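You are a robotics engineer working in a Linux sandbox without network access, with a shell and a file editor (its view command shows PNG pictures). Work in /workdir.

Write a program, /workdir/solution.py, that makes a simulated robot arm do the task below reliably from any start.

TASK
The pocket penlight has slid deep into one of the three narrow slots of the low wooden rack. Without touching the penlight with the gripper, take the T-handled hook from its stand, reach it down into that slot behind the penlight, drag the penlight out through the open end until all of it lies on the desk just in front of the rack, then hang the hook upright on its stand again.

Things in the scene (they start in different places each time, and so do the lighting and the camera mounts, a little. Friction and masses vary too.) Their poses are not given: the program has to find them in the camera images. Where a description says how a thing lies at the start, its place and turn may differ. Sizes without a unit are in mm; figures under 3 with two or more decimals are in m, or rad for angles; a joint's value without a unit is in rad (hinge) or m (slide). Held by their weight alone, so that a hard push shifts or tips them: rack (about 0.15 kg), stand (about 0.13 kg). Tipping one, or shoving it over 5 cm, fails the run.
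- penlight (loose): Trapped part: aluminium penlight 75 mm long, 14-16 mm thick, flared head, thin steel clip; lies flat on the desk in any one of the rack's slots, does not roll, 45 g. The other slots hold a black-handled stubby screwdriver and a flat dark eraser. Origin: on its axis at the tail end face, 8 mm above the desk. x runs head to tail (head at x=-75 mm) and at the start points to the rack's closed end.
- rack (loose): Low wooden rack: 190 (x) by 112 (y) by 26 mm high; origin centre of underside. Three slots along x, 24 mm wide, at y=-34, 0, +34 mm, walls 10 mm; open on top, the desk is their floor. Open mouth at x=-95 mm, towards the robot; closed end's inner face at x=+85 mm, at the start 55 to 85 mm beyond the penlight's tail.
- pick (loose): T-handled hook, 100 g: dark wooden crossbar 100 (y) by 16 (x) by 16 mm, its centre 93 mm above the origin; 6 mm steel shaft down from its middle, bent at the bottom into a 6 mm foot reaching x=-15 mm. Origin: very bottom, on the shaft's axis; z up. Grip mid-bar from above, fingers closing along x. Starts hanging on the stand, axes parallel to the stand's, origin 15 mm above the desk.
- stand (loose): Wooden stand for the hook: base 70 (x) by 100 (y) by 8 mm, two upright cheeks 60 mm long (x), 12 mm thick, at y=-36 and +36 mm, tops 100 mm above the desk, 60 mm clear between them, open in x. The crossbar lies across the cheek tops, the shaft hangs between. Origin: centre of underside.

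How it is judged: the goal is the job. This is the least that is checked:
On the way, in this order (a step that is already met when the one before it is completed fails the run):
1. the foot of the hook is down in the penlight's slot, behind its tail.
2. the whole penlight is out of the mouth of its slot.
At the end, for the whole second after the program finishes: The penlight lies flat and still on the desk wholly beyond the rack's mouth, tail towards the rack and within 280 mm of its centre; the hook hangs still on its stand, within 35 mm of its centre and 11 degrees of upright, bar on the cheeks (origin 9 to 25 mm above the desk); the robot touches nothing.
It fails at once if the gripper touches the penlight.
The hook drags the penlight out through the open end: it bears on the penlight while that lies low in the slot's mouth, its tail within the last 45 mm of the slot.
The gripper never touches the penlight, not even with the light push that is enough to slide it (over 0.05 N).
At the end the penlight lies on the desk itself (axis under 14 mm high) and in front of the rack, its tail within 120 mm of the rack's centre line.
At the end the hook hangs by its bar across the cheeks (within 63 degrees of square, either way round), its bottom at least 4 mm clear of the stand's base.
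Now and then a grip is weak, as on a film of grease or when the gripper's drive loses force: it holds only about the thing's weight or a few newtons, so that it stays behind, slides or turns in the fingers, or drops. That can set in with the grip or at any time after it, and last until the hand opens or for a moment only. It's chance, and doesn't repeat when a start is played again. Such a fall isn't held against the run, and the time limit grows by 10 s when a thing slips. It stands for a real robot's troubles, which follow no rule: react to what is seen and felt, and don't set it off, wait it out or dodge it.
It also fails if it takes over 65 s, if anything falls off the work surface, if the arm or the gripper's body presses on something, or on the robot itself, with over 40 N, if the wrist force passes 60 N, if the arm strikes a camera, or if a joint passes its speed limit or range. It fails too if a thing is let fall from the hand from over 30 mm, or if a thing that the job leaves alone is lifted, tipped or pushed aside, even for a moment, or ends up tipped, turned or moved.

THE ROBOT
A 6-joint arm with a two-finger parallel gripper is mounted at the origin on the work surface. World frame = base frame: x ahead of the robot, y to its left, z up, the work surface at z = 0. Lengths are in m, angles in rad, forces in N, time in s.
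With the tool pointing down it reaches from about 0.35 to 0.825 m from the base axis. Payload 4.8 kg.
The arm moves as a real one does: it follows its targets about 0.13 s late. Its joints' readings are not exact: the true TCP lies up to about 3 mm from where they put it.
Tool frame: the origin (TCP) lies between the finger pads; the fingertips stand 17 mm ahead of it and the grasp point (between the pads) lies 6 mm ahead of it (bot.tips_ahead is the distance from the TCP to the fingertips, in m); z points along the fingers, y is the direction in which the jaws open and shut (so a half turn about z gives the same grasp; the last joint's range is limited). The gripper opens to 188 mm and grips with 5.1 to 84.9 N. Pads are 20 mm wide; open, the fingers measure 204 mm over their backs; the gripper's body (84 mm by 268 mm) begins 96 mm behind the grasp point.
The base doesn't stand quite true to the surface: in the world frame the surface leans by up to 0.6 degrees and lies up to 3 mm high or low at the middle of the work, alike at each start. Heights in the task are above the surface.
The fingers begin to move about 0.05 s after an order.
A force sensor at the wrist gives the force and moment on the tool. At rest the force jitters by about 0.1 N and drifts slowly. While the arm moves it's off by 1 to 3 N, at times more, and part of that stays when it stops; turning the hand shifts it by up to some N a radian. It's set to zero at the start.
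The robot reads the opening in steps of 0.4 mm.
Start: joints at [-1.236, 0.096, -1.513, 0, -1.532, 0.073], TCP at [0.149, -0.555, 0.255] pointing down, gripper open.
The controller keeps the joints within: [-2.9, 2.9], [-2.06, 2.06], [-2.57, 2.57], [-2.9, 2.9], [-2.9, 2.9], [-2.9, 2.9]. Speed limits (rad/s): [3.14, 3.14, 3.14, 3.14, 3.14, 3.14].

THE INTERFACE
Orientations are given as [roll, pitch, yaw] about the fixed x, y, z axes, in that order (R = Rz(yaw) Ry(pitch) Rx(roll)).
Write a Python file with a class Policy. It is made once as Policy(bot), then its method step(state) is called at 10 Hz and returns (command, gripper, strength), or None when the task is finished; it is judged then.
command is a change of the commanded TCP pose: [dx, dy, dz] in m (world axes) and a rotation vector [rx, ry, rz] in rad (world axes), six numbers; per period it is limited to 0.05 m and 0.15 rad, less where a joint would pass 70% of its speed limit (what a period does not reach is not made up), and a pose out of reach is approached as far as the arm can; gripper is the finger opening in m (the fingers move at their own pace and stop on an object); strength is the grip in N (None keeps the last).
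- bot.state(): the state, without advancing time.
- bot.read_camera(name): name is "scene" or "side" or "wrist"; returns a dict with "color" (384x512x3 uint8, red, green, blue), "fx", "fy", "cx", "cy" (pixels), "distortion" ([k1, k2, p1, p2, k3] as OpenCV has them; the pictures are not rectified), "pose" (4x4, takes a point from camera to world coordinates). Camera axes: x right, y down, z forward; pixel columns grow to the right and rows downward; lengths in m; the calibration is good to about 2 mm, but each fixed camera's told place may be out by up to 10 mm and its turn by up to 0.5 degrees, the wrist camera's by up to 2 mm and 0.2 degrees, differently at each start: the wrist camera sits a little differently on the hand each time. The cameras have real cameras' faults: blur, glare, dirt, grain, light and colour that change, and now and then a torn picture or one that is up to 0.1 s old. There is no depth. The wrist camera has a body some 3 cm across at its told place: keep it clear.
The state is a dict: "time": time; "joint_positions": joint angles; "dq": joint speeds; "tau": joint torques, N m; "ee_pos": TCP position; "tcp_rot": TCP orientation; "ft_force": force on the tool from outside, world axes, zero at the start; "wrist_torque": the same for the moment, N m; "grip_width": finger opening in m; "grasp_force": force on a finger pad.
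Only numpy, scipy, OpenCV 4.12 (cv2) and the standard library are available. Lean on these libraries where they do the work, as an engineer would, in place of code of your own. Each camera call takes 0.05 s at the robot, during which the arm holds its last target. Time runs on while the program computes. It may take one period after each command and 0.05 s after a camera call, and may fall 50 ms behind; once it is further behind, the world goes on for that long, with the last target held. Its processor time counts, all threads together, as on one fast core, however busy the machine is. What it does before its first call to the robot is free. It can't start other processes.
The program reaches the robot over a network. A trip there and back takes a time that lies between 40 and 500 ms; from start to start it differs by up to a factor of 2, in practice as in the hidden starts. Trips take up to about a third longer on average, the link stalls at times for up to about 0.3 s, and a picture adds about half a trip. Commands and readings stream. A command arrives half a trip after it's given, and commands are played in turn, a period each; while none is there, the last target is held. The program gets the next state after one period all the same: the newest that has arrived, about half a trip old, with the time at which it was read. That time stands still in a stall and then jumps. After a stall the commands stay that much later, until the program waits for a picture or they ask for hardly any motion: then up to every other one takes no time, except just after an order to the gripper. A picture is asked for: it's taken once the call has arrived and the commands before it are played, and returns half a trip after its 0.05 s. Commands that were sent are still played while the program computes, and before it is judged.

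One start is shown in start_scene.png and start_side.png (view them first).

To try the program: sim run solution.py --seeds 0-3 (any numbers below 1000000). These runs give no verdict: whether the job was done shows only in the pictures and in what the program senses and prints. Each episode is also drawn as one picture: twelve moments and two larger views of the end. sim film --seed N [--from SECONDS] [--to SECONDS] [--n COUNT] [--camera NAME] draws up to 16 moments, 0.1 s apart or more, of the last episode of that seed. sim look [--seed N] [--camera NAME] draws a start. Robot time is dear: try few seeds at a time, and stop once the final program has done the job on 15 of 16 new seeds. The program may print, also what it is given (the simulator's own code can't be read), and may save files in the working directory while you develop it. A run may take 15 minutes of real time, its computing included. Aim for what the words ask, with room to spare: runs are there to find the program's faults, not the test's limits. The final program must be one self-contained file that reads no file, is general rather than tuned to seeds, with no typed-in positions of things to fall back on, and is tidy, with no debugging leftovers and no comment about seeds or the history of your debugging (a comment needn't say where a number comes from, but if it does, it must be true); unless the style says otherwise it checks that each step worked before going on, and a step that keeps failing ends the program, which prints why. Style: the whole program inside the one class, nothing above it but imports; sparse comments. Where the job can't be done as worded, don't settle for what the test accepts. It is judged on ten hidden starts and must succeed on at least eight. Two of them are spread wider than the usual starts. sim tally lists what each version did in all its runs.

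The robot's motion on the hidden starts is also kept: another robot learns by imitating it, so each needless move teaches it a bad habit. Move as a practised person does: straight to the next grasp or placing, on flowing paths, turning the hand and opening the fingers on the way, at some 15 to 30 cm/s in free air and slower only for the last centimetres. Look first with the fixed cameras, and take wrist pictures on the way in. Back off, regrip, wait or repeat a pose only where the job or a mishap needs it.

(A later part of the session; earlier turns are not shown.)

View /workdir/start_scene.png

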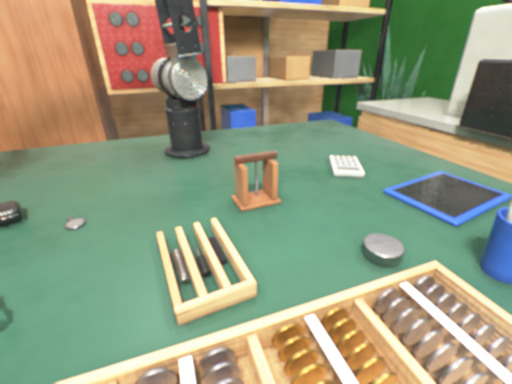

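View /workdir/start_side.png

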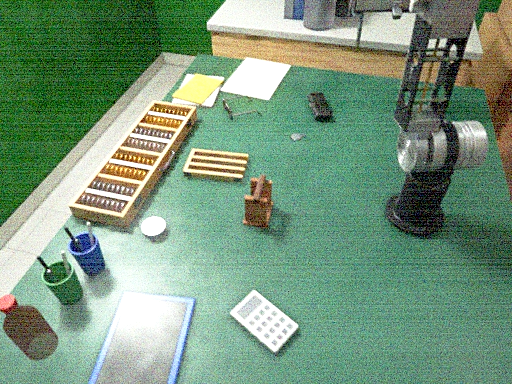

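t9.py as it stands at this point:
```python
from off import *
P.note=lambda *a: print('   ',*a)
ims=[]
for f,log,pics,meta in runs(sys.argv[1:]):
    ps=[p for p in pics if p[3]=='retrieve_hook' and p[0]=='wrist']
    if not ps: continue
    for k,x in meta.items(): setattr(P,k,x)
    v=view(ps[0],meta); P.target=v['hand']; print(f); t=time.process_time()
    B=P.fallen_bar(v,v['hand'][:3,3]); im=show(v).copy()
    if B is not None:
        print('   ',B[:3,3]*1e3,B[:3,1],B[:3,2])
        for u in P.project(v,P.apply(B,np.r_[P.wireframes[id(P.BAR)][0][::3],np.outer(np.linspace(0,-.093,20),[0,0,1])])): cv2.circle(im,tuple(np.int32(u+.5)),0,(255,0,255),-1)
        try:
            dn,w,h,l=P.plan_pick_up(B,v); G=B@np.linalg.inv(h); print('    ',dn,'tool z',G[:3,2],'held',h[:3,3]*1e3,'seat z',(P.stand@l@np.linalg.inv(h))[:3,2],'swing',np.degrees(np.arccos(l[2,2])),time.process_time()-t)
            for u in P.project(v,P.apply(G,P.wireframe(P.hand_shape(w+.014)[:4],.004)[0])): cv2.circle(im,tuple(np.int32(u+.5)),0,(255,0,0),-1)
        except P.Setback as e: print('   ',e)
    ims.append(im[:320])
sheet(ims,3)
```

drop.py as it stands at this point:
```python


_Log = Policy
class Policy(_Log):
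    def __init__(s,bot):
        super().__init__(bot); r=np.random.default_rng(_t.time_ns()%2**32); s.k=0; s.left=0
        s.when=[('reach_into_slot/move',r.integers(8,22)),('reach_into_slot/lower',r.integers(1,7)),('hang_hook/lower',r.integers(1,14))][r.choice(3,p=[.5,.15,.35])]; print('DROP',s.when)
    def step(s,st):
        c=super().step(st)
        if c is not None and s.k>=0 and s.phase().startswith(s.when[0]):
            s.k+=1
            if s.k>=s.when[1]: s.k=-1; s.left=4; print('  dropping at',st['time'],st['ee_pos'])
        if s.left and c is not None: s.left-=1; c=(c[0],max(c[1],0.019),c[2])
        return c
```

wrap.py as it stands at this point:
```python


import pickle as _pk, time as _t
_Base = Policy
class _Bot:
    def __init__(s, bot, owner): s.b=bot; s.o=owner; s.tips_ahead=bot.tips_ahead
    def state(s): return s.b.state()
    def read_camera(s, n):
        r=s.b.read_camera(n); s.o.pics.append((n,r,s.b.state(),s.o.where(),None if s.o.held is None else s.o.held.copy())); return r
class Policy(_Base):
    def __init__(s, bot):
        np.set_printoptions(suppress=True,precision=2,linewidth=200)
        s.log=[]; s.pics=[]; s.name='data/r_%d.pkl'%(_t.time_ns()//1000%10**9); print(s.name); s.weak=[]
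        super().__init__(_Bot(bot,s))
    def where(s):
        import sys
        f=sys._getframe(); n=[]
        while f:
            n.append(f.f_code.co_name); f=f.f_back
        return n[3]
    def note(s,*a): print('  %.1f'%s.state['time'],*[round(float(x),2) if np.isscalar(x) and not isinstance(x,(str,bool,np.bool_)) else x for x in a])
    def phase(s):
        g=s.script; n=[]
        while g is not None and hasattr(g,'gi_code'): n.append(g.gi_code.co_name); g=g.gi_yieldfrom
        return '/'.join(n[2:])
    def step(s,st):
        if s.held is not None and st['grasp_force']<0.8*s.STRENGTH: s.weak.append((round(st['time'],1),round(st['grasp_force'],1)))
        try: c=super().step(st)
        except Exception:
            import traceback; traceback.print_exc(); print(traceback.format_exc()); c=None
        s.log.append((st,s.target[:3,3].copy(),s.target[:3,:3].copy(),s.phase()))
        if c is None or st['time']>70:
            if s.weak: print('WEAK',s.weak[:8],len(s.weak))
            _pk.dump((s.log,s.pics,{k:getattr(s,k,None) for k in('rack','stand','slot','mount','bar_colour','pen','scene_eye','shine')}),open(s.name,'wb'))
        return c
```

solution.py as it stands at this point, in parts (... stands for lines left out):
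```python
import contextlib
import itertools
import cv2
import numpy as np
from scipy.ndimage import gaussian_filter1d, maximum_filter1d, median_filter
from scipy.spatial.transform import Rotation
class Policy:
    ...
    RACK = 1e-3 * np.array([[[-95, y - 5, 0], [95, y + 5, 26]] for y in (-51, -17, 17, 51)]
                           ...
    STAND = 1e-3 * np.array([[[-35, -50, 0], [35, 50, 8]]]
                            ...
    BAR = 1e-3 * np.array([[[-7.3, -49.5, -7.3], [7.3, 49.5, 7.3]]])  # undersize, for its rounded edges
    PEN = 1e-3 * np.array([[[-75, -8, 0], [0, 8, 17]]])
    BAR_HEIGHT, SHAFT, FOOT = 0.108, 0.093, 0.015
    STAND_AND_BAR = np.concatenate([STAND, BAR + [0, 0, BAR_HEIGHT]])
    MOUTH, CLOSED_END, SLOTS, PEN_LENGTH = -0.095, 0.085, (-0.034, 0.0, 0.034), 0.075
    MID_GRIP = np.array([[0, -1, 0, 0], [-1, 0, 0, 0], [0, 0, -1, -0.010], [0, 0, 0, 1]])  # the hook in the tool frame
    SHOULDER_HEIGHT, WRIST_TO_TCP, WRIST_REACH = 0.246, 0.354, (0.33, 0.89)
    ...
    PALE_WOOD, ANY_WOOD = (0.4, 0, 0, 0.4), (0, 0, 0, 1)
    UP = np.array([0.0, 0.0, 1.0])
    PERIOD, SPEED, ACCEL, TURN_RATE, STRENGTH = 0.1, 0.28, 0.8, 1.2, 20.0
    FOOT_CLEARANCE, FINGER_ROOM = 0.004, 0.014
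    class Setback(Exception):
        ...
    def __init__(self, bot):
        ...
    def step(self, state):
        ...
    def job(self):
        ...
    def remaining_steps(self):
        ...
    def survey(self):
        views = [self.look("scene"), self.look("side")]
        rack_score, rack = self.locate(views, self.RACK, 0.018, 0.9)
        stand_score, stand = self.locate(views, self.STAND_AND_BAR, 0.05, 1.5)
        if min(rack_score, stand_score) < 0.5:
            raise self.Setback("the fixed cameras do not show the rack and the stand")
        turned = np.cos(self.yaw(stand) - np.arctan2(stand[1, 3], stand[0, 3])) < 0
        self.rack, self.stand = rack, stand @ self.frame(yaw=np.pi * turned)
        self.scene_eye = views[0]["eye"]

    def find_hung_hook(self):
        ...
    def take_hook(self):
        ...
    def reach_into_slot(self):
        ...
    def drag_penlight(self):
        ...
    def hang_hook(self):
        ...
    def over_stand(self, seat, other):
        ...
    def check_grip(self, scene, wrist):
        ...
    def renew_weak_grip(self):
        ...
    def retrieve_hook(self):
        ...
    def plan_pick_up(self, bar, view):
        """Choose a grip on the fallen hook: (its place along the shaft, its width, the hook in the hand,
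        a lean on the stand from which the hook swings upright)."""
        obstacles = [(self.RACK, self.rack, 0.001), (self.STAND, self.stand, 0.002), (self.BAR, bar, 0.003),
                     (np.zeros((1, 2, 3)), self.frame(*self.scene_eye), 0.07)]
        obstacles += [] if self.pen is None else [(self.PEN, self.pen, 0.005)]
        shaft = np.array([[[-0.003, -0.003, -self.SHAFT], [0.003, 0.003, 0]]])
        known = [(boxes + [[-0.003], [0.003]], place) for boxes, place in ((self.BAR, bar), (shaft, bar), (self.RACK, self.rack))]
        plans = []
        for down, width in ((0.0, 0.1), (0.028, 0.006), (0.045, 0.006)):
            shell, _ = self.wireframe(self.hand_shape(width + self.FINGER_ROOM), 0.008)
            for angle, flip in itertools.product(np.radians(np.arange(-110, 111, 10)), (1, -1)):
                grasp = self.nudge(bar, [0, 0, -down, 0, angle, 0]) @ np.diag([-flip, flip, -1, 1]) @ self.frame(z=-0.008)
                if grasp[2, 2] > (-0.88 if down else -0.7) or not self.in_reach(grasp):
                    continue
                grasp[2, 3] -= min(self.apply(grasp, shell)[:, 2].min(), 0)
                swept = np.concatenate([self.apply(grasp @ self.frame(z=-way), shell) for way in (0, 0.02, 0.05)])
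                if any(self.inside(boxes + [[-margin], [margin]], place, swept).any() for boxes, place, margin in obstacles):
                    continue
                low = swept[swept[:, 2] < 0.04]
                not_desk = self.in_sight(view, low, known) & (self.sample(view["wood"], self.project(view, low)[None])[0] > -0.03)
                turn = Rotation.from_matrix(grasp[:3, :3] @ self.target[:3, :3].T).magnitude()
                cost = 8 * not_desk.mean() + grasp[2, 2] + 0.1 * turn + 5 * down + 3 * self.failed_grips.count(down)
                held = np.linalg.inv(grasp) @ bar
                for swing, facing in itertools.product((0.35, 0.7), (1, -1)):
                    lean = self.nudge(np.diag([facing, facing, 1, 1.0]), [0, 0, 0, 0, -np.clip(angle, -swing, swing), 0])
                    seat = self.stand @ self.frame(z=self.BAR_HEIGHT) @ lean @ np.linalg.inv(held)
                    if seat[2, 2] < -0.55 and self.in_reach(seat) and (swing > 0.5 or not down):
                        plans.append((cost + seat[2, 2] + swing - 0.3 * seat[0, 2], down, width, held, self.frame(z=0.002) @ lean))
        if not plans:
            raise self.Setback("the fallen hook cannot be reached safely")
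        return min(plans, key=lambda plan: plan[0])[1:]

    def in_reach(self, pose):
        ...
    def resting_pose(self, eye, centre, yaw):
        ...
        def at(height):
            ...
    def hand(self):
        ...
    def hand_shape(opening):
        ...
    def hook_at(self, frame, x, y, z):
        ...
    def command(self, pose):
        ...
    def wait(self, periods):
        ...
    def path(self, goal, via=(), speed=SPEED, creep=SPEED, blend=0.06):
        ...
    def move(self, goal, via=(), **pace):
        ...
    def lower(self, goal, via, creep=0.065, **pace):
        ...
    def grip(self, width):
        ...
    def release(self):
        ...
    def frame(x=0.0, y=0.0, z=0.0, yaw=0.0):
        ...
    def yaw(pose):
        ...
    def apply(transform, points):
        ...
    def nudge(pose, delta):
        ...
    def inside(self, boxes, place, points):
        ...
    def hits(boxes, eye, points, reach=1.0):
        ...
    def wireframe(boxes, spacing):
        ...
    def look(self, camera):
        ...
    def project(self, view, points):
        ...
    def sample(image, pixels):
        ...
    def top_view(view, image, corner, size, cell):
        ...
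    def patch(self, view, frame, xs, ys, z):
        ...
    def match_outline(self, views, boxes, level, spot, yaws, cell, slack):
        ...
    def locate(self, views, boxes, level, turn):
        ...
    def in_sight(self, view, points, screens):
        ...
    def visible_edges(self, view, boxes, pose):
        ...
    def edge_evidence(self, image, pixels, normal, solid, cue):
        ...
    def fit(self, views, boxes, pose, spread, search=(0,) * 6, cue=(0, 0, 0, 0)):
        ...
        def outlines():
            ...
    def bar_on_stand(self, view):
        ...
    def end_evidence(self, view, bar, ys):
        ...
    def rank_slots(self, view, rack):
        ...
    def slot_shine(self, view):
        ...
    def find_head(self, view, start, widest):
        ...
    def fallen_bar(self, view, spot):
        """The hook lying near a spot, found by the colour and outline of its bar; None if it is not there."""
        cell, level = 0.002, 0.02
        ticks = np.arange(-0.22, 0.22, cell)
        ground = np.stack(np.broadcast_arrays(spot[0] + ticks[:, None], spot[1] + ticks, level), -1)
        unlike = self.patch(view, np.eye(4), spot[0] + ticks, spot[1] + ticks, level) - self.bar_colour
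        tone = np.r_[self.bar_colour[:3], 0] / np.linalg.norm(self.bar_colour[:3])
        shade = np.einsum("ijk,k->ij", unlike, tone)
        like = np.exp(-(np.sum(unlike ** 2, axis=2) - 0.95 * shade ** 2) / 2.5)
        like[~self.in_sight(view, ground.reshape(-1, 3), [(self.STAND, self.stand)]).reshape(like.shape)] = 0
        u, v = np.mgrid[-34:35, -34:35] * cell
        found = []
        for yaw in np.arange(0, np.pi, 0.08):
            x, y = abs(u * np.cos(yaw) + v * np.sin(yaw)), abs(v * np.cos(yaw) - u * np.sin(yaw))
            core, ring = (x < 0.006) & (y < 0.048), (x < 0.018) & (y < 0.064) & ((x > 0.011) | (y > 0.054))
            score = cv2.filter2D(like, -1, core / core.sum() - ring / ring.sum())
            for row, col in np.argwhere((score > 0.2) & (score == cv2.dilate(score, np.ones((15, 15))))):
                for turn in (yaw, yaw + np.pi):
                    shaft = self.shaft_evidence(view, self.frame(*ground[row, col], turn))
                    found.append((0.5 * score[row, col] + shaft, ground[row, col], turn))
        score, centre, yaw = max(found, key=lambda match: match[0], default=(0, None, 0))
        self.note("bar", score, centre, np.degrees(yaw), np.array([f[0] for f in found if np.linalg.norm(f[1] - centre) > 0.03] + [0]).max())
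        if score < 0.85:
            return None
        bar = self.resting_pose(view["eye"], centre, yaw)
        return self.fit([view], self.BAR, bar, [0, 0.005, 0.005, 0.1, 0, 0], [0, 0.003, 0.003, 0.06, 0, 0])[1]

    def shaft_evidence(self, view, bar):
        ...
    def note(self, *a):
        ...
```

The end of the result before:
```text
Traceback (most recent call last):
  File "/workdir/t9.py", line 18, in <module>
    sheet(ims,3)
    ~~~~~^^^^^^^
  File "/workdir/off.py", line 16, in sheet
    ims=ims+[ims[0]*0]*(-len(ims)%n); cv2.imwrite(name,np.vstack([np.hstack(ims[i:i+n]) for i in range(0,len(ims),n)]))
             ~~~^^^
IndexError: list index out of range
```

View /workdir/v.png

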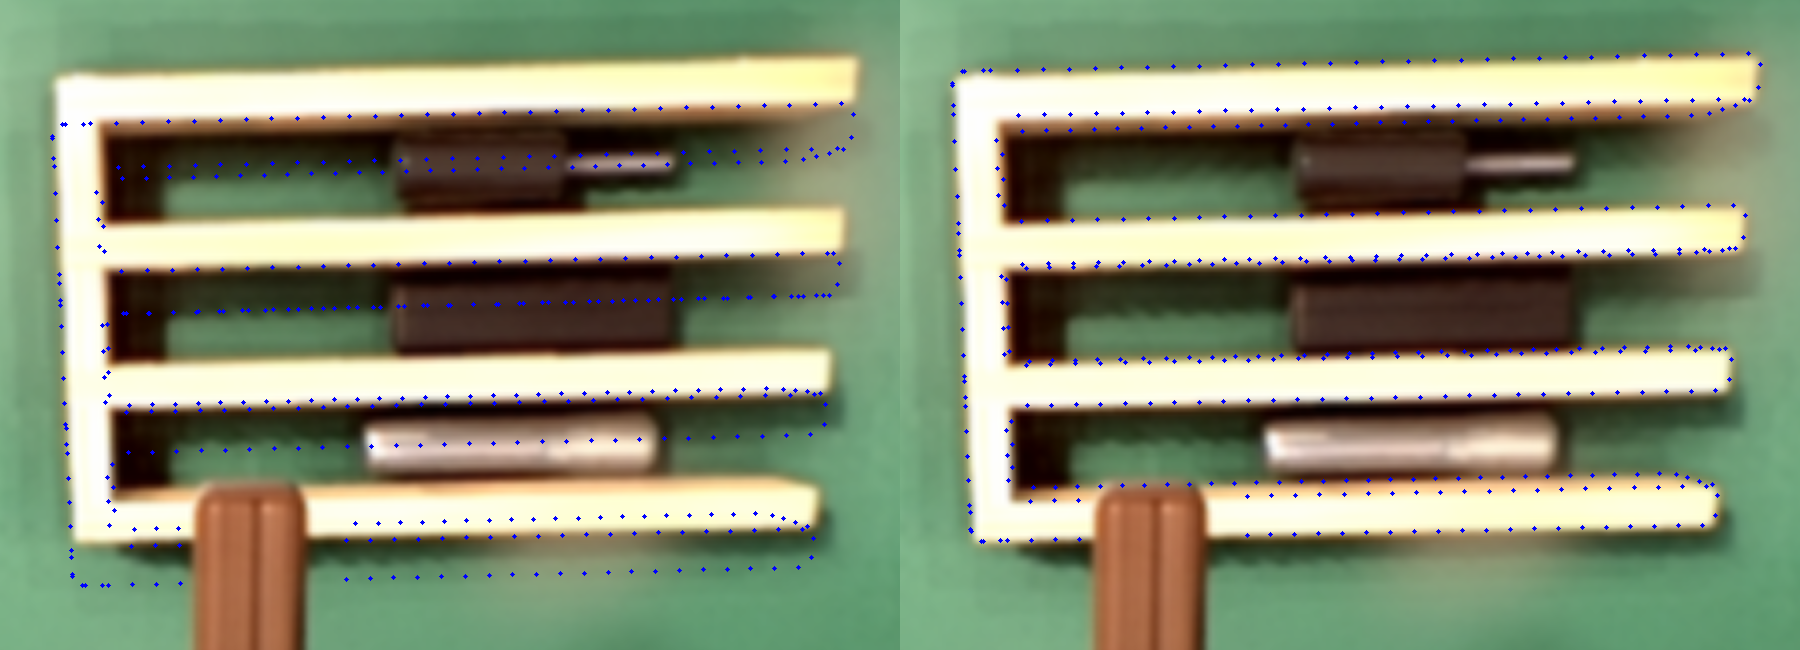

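```bash
cd /workdir; sed -i 's/runs(sys.argv\[1:\])/runs(sys.argv[1:] or None)/' t9.py; python3 t9.py
```

View /workdir/v.png

```text
data/r_428064192.pkl
    bar 1.1887896 [ 0.75 -0.02  0.02] 180.0 0.9632531404495239
    [758.09 -18.6    8.13] [ 0.12 -0.99  0.01] [0.99 0.12 0.07]
     0.028 tool z [-0.1  -0.02 -0.99] held [27.99 -0.03  7.07] seat z [ 0.53 -0.37 -0.77] swing 40.10704565915763 0.5755117740000002
data/r_427792564.pkl
    bar 1.1285557 [0.54 0.13 0.02] 68.75493541569878 0.9248573780059814
    [541.46 125.05   8.11] [-0.92  0.38 -0.  ] [-0.38 -0.92  0.07]
     0.0 tool z [ 0.11  0.25 -0.96] held [ 0.94  0.01 11.26] seat z [ 0.75 -0.15 -0.64] swing 20.053522829578817 0.37322227399999996
data/r_427884098.pkl
    bar 1.2042848 [0.76 0.04 0.02] 169.59550735872367 0.873645007610321
    [757.79  40.27   7.97] [-0.2  -0.98 -0.  ] [ 0.98 -0.2   0.07]
     0.028 tool z [-0.1   0.02 -0.99] held [27.99  0.01  7.12] seat z [ 0.55  0.33 -0.77] swing 40.10704565915763 0.46458631699999975
data/r_427710226.pkl
    bar 1.2354083 [0.68 0.13 0.02] 18.334649444186343 0.9371811151504517
    [675.39 136.11   8.1 ] [-0.26  0.96 -0.  ] [-0.96 -0.26  0.07]
     0.0 tool z [ 0.27  0.07 -0.96] held [-0.98 -0.01 11.41] seat z [-0.75 -0.16 -0.64] swing 20.053522829578817 0.40886617700000016
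data/r_464669705.pkl
    bar 1.1425422 [0.58 0.02 0.02] 248.7549354156988 0.5623104572296143
    [576.09  15.93   7.84] [ 0.93 -0.37 -0.  ] [0.37 0.93 0.07]
     0.0 tool z [-0.22 -0.55 -0.81] held [-3.14 -0.   12.33] seat z [-0.49 -0.07 -0.87] swing 20.053522829578817 0.2969423660000001
data/r_651144697.pkl
    bar 0.99946946 [ 0.78 -0.03  0.02] 0.0 0.940591037273407
    [774.48 -20.98   8.21] [ 0.  1. -0.] [-1.    0.    0.07]
     0.0 tool z [ 0.59 -0.   -0.81] held [-2.91 -0.   12.01] seat z [-0.5   0.02 -0.87] swing 20.053522829578817 0.391703793
data/r_651013200.pkl
    bar 1.1224375 [0.63 0.13 0.02] 169.59550735872367 0.9258296489715576
    [636.05 132.86   8.1 ] [-0.22 -0.98 -0.  ] [ 0.97 -0.22  0.07]
     0.0 tool z [-0.57  0.13 -0.81] held [ 3.07  0.01 12.22] seat z [ 0.46  0.19 -0.87] swing 20.053522829578817 0.34153230499999987
data/r_673661572.pkl
    bar 0.8329152 [ 0.8  -0.08  0.02] 0.0 0.8174697756767273
```

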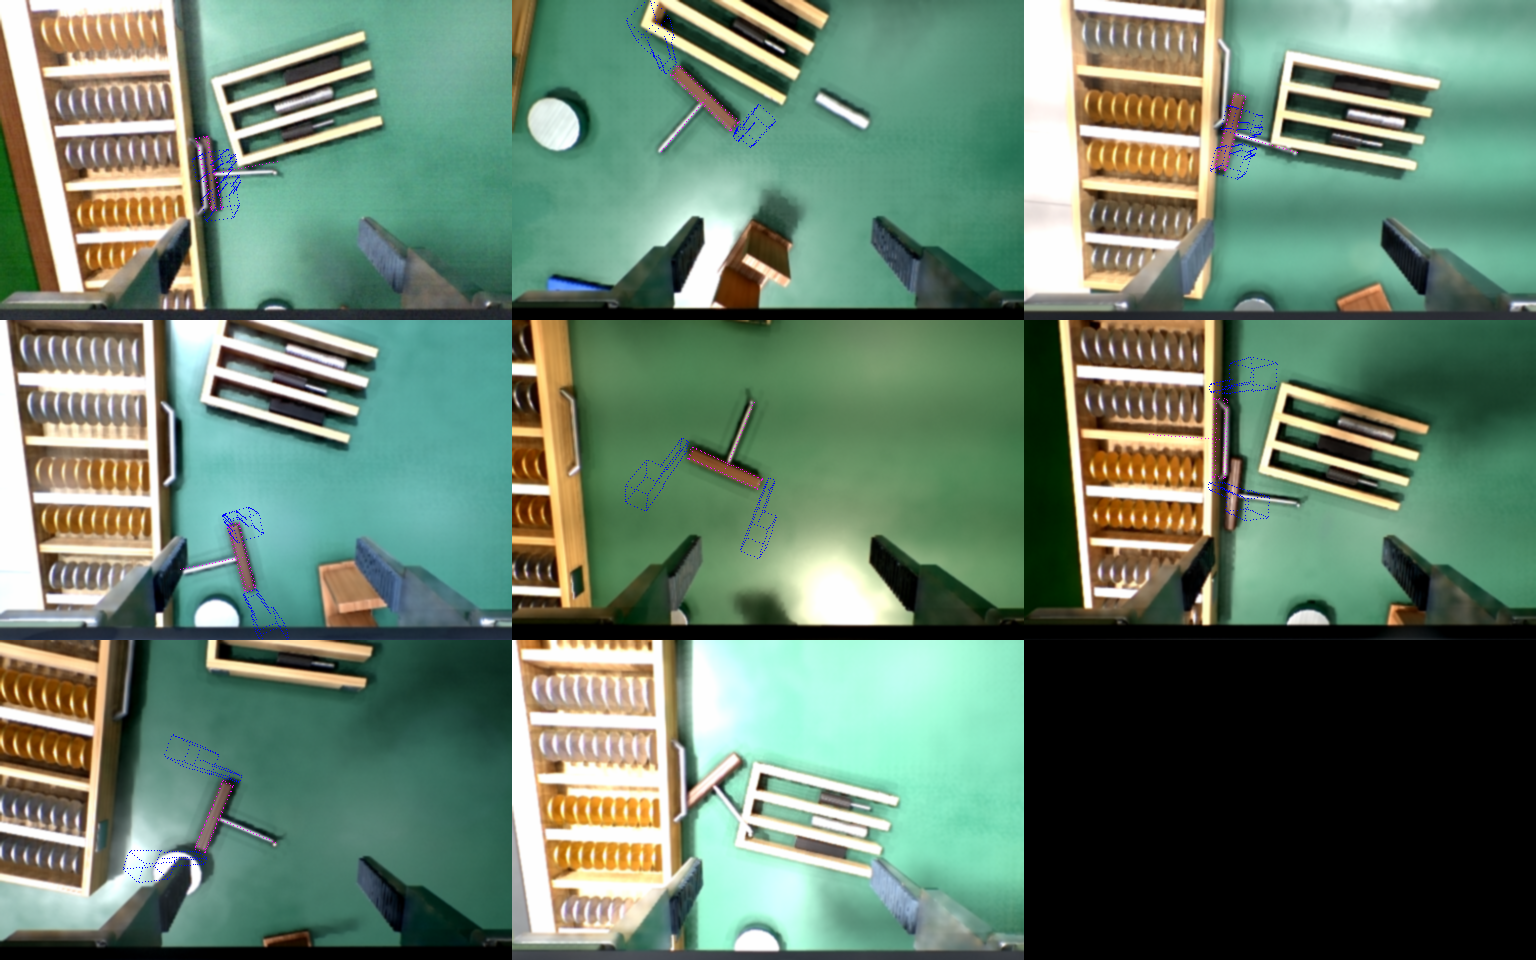

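```bash
cd /workdir; python3 - <<'E'
s=open('solution.py').read()
def rep(a,b,n=1):
    global s
    assert s.count(a)>=1,a
    s=s.replace(a,b)
rep('        self.scene_eye = views[0]["eye"]\n','        self.first_views = views\n')
rep("(np.zeros((1, 2, 3)), self.frame(*self.scene_eye), 0.07)]",'(np.zeros((1, 2, 3)), self.frame(*self.first_views[0]["eye"]), 0.07)]')
rep('''        like[~self.in_sight(view, ground.reshape(-1, 3), [(self.STAND, self.stand)]).reshape(like.shape)] = 0
''','''        points = ground.reshape(-1, 3)
        was_desk = [self.sample(first["wood"], self.project(first, ground)).ravel() < 0.01 for first in self.first_views]
        free = np.any(was_desk, axis=0) | self.inside(self.RACK + [[-0.02], [0.02]], self.rack, points)
        like *= (free & self.in_sight(view, points, [(self.STAND, self.stand)])).reshape(like.shape)
''')
rep("0.95 * shade ** 2) / 2.5)","0.97 * shade ** 2) / 3)")
rep("(score > 0.2) &","(score > 0.15) &")
rep("self.in_sight(view, low, known) &",'self.in_sight({**view, "screens": []}, low, known) &')
rep("if score < 0.85:","if score < 0.8:")
open('solution.py','w').write(s)
t=open('t9.py').read().replace("    v=view(ps[0],meta);","    P.target=P.frame(.15,-.55,.25); P.first_views=[view(q,meta) for q in pics if q[0]!='wrist'][:2]\n    v=view(ps[0],meta);")
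open('t9.py','w').write(t)
E
python3 t9.py | grep -E "bar|tool|cannot"
```

```text
    bar 1.2223206 [ 0.75 -0.02  0.02] 180.0 0.8587268590927124
     0.028 tool z [-0.1  -0.02 -0.99] held [27.99 -0.03  7.07] seat z [ 0.53 -0.37 -0.77] swing 40.10704565915763 0.5389443309999999
    bar 1.1905621 [0.54 0.13 0.02] 68.75493541569878 0.9519484043121338
     0.0 tool z [ 0.11  0.25 -0.96] held [ 0.94  0.01 11.26] seat z [ 0.75 -0.15 -0.64] swing 20.053522829578817 0.4822261219999999
    bar 1.226736 [0.76 0.04 0.02] 169.59550735872367 0.8879809379577637
     0.028 tool z [-0.1   0.02 -0.99] held [28.    0.01  7.24] seat z [ 0.55  0.33 -0.77] swing 40.10704565915763 0.48177962200000035
    bar 1.2555778 [0.68 0.13 0.02] 18.334649444186343 0.9584457874298096
     0.0 tool z [ 0.27  0.07 -0.96] held [-0.98 -0.01 11.41] seat z [-0.75 -0.16 -0.64] swing 20.053522829578817 0.45463596799999983
    bar 1.1889347 [0.58 0.02 0.02] 248.7549354156988 0.5784592032432556
     0.0 tool z [-0.22 -0.55 -0.81] held [-3.14 -0.   12.33] seat z [-0.49 -0.07 -0.87] swing 20.053522829578817 0.35459109499999997
    bar 0.97704566 [0.75 0.05 0.02] 178.76283208081685 0.9088563323020935
     0.045 tool z [-0.27  0.02 -0.96] held [43.99  0.02 -1.46] seat z [ 0.5  -0.02 -0.87] swing 40.10704565915763 0.5044769249999996
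    bar 1.15794 [0.63 0.13 0.02] 169.59550735872367 0.9716913104057312
     0.028 tool z [-0.1   0.03 -0.99] held [27.98  0.01  7.01] seat z [ 0.59  0.25 -0.77] swing 40.10704565915763 0.42751554400000025
    bar 0.87670624 [ 0.86 -0.15  0.02] 267.0895848598851 0.8577110767364502
     0.0 tool z [ 0.01 -0.59 -0.81] held [-2.99  0.02 12.11] seat z [-0.49  0.1  -0.87] swing 20.053522829578817 0.4356843530000001
```

```bash
cd /workdir; sed -i 's/if score < 0.8:/if score < 0.92:/' solution.py; sed -i "s/r.integers(8,22)/r.integers(8,18)/; s/'scene_eye',//" drop.py wrap.py; cat solution.py wrap.py drop.py > devd.py; sim run devd.py --seeds 21,22,24,25,29-32 | grep -vE " (seat|steer|insert) | [0-9.]+ grip|drawn|printed|WEAK"
```

```text
seed 21: ran (26.52 s, 1.03 s of it while the program computed)
  peaks (forces smoothed over 0.04 s; joint_speed as a share of its limit): {'wrist_N': 6.4, 'joint_speed': 0.42}
    data/r_12963160.pkl
    DROP ('hang_hook/lower', np.int64(4))
      4.4 stand 0.57 1.3 0.6 [482.59 251.12  -0.13] [13.59  1.5 ] 0.2
      7.7 rack 0.93 [617.33 -19.38  -0.33] [  5.26 -34.    14.   -32.6 ] -1.53
      11.8 out True True [-124.12  -52.61] 5.73 2.07 5.26
      dropping at 12.6083 [ 0.51 -0.04  0.09]
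    13.2 s: the hook slipped out of the fingers
      14.2 bar 1.27 [ 0.58 -0.04  0.02] 169.6 0.92
      16.6 fallen 0.0 0.8 [582.67 -45.09  34.78] [-0.01 -3.58  0.22] [-0.17 -0.98  0.  ] [ 0.93 -0.16  0.33] [-0.35  0.06 -0.94] [ 0.5  -0.02 -0.87]
      19.1 pick up None
      22.2 hang None
      24.9 stand 0.52 1.32 0.86 [482.94 251.28  -0.41] [-2.93  2.  ] 1.96
seed 22: ran (14.7 s, 1.35 s of it while the program computed)
  peaks (forces smoothed over 0.04 s; joint_speed as a share of its limit): {'wrist_N': 4.6, 'joint_speed': 0.26}
    data/r_13040828.pkl
    DROP ('reach_into_slot/lower', np.int64(2))
      4.6 stand 0.4 1.08 0.65 [482.07 334.28  -0.32] [-8.49  2.17] 0.15
      8.6 rack 0.87 [ 583.39 -108.75   -0.44] [  8.28 -34.    13.   -34.08] 0.51
      dropping at 9.25 [ 0.61 -0.03  0.16]
    9.8 s: the hook slipped out of the fingers
      11.2 bar 0.98 [ 0.66 -0.09  0.02] 184.58 0.95
    11.2 s: the fallen hook cannot be reached safely
      12.1 bar 0.93 [ 0.66 -0.09  0.02] 180.0 0.86
    12.1 s: the fallen hook cannot be reached safely
      13.0 bar 0.94 [ 0.67 -0.09  0.02] 180.0 0.87
    13.0 s: the fallen hook cannot be reached safely
    Giving up: the fallen hook cannot be reached safely
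seed 24: ran (35.74 s, 1.27 s of it while the program computed)
  peaks (forces smoothed over 0.04 s; joint_speed as a share of its limit): {'wrist_N': 4.41, 'joint_speed': 0.45}
    data/r_13101724.pkl
    DROP ('reach_into_slot/lower', np.int64(3))
      4.6 stand 0.57 1.06 0.68 [524.54 314.81  -0.24] [6.25 3.13] 0.65
      8.2 rack 0.69 [ 612.73 -118.15   -0.14] [ 11.   -34.    20.   -34.44] 5.73
      dropping at 8.7667 [ 0.64 -0.03  0.16]
    9.4 s: the hook slipped out of the fingers
      10.7 bar 1.02 [ 0.74 -0.03  0.02] 174.18 0.91
      13.3 fallen 0.03 0.73 [738.48 -27.68   8.03] [-1.    1.61 -0.08] [-0.12 -0.99 -0.  ] [ 0.99 -0.12  0.07] [ 0.07 -0.01 -1.  ] [ 0.76 -0.1  -0.64]
      15.7 pick up None
      19.1 hang None
      21.9 stand 0.57 1.28 0.69 [524.61 314.95  -0.51] [-7.64  3.05] 2.84
      25.5 rack 0.69 [ 612.64 -118.22   -0.34] [ 10.84 -34.    20.   -34.33] 5.56
      29.5 out True True [-128.1   -51.98] 2.86 0.22 11.0
      33.1 hang None
      34.2 stand 0.59 1.34 0.53 [524.58 314.9   -0.78] [0.7 3. ] 0.27
seed 25: ran (25.74 s, 1.65 s of it while the program computed)
  peaks (forces smoothed over 0.04 s; joint_speed as a share of its limit): {'wrist_N': 10.3, 'joint_speed': 0.37}
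    data/r_13102029.pkl
    DROP ('reach_into_slot/move', np.int64(8))
      4.4 stand 0.49 1.21 0.86 [344.14 283.05   0.02] [-7.37 -3.5 ] 0.19
      dropping at 6.5917 [0.34 0.27 0.18]
    7.3 s: the hook slipped out of the fingers
      8.4 bar 0.93 [ 0.45 -0.06  0.02] 290.01 0.78
      10.2 fallen 0.0 0.34 [446.24 -61.9   33.77] [-1.48 -0.75 -0.01] [0.89 0.46 0.01] [-0.46  0.89  0.07] [ 0.27 -0.52 -0.81] [-0.45 -0.22 -0.87]
      12.7 pick up None
    14.5 s: the fingers did not get a firm hold
      16.3 bar 0.52 [0.53 0.02 0.02] 198.33 0.33
      17.9 stand 0.19 0.85 0.34 [344.   283.03  -0.03] [20.3 -9.6] 1.83
      17.9 stand 0.17 0.95 0.3 [344.06 283.02  -0.06] [20.48 -9.19] 3.13
      17.9 stand 0.18 0.84 0.29 [344.17 282.94  -0.06] [20.41 -9.6 ] 1.77
    17.9 s: the hook is not seen on its stand
      19.7 bar 0.0 None 0.0 0.0
      20.8 stand 0.18 0.85 0.33 [344.06 282.91  -0.09] [20.14 -9.6 ] 1.4
      20.8 stand 0.18 0.94 0.32 [343.96 283.01  -0.09] [20.67 -9.59] 1.9
      20.8 stand 0.18 0.95 0.3 [343.96 283.01  -0.11] [20.57 -9.18] 1.85
    20.8 s: the hook is not seen on its stand
      22.6 bar 0.0 None 0.0 0.0
      23.7 stand 0.17 0.85 0.3 [344.16 282.89  -0.08] [20.59 -9.59] 1.68
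      23.7 stand 0.17 0.91 0.34 [344.01 283.    -0.08] [20.6  -9.59] 1.68
      23.7 stand 0.17 0.87 0.26 [343.97 283.05  -0.11] [20.49 -9.59] 1.53
    23.7 s: the hook is not seen on its stand
    Giving up: the hook is not seen on its stand
seed 29: ran (35.12 s, 1.08 s of it while the program computed)
  peaks (forces smoothed over 0.04 s; joint_speed as a share of its limit): {'wrist_N': 20.71, 'joint_speed': 0.42}
    data/r_36443603.pkl
    DROP ('reach_into_slot/lower', np.int64(4))
      4.5 stand 0.3 1.13 0.65 [396.85 310.1   -0.09] [-7.22 -0.65] 3.46
      8.0 rack 0.89 [522.9  -47.81  -0.14] [13.48 34.   26.   33.94] 2.97
      dropping at 8.725 [0.56 0.02 0.16]
    9.5 s: the hook slipped out of the fingers
      10.9 bar 1.31 [ 0.67 -0.05  0.02] 331.26 0.89
      13.2 fallen 0.0 0.57 [669.47 -47.71   8.11] [-4.85 -4.43  0.15] [0.47 0.88 0.  ] [-0.88  0.47  0.07] [ 0.52 -0.27 -0.81] [-0.43 -0.25 -0.87]
      15.6 pick up None
      19.3 hang 0.01
      22.0 stand 0.45 1.27 0.8 [396.97 310.46  -0.26] [4.29 4.18] 1.76
      25.6 rack 0.9 [523.16 -48.14  -0.33] [13.26 34.   19.   33.43] 3.76
      29.4 out True False [-132.91   28.11] 11.46 1.44 13.48
      32.5 hang None
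      33.6 stand 0.39 1.28 0.69 [396.67 310.17  -0.26] [0.8  3.52] 0.29
seed 30: ran (27.57 s, 1.02 s of it while the program computed)
  peaks (forces smoothed over 0.04 s; joint_speed as a share of its limit): {'wrist_N': 6.63, 'joint_speed': 0.59}
    data/r_49998663.pkl
    DROP ('hang_hook/lower', np.int64(12))
      4.5 stand 0.41 1.26 0.73 [539.88 218.72  -0.03] [-1.2  1.5] 0.48
      8.1 rack 0.87 [ 630.68 -169.04   -0.41] [ 13.06 -34.     6.   -34.67] 5.18
      11.9 out True True [-120.34  -40.17] 5.73 0.35 13.06
      dropping at 13.3917 [ 0.54 -0.08  0.19]
    14.0 s: the hook slipped out of the fingers
      15.0 bar 1.33 [0.59 0.08 0.02] 221.25 0.59
      18.0 fallen 0.0 0.68 [595.21  83.41   8.05] [ 2.75 -0.94  0.1 ] [ 0.66 -0.75  0.  ] [0.75 0.66 0.07] [-0.33 -0.29 -0.9 ] [ 0.64 -0.04 -0.77]
      20.4 pick up None
      23.2 hang None
      25.9 stand 0.4 1.31 0.74 [539.63 218.89  -0.25] [-1.75  4.47] 0.73
seed 31: ran (33.18 s, 1.02 s of it while the program computed)
  peaks (forces smoothed over 0.04 s; joint_speed as a share of its limit): {'wrist_N': 7.11, 'joint_speed': 0.47}
    data/r_52459051.pkl
    DROP ('reach_into_slot/move', np.int64(12))
      4.4 stand 0.35 0.86 0.58 [490.48 260.94  -0.27] [-1.31  0.56] -0.86
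      dropping at 6.975 [0.53 0.18 0.22]
    7.6 s: the hook slipped out of the fingers
      8.7 bar 1.29 [0.69 0.06 0.02] 4.58 0.96
      11.2 fallen 0.0 0.57 [689.88  55.92   7.85] [ 4.91 -4.9  -0.32] [ 0.06  1.   -0.01] [-1.    0.06  0.07] [ 0.59 -0.05 -0.81] [-0.49 -0.11 -0.87]
      13.8 pick up None
      16.9 hang None
      19.6 stand 0.33 0.82 0.64 [490.68 261.16  -0.51] [5.52 0.89] -1.57
      23.3 rack 0.92 [ 640.51 -143.32   -0.44] [ 8.45  0.   26.    0.3 ] 3.34
      27.2 out True False [-139.28   -5.6 ] 8.59 0.37 8.45
      30.5 hang None
      31.6 stand 0.37 0.84 0.54 [490.61 261.16  -0.71] [-2.5   2.11] -0.93
seed 32: ran (42.97 s, 1.87 s of it while the program computed)
  peaks (forces smoothed over 0.04 s; joint_speed as a share of its limit): {'wrist_N': 11.27, 'joint_speed': 0.39}
    data/r_65339818.pkl
    DROP ('reach_into_slot/move', np.int64(13))
      4.3 stand 0.48 1.16 0.6 [455.11 233.12  -0.36] [-11.25  -0.5 ] 0.05
      dropping at 6.7167 [0.48 0.14 0.21]
      7.5 rack 0.88 [ 512.09 -107.93   -0.22] [13.28  0.    2.   -0.58] 3.32
    8.2 s: the hook slipped out of the fingers
      9.4 bar 1.27 [ 0.62 -0.02  0.02] 335.84 1.05
      11.6 fallen 0.03 0.57 [615.75 -23.3   21.11] [ 0.35 -4.35  0.54] [ 0.44  0.85 -0.27] [-0.84  0.5   0.2 ] [ 0.   -0.3  -0.95] [-0.49 -0.1  -0.87]
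      14.1 pick up None
    15.9 s: the fingers did not get a firm hold
      17.9 bar 1.28 [ 0.61 -0.03  0.02] 331.26 1.01
      20.2 fallen 0.0 0.53 [608.85 -19.8   22.09] [-3.81  6.71  0.37] [ 0.5   0.82 -0.28] [-0.8   0.56  0.2 ] [ 0.41 -0.51 -0.75] [-0.33 -0.07 -0.94]
      22.6 pick up None
    24.4 s: the fingers did not get a firm hold
      26.4 bar 1.28 [ 0.61 -0.06  0.02] 340.43 1.03
      28.8 fallen 0.04 0.77 [611.69 -55.4   25.25] [ 9.48  0.42 -5.17] [ 0.32  0.84 -0.44] [-0.83  0.47  0.29] [ 0.03 -0.47 -0.88] [-0.33 -0.07 -0.94]
      31.7 pick up None
    32.5 s: the hook slipped out of the fingers
      34.6 bar 1.31 [ 0.6  -0.07  0.02] 349.6 1.02
      37.2 fallen 0.04 0.46 [603.59 -65.94  35.37] [-2.99  5.71  1.41] [ 0.2   0.98 -0.01] [-0.92  0.19  0.33] [ 0.34 -0.07 -0.94] [-0.17 -0.04 -0.99]
      39.6 pick up None
    41.4 s: the fingers did not get a firm hold
    Giving up: the fingers did not get a firm hold
8 run
```

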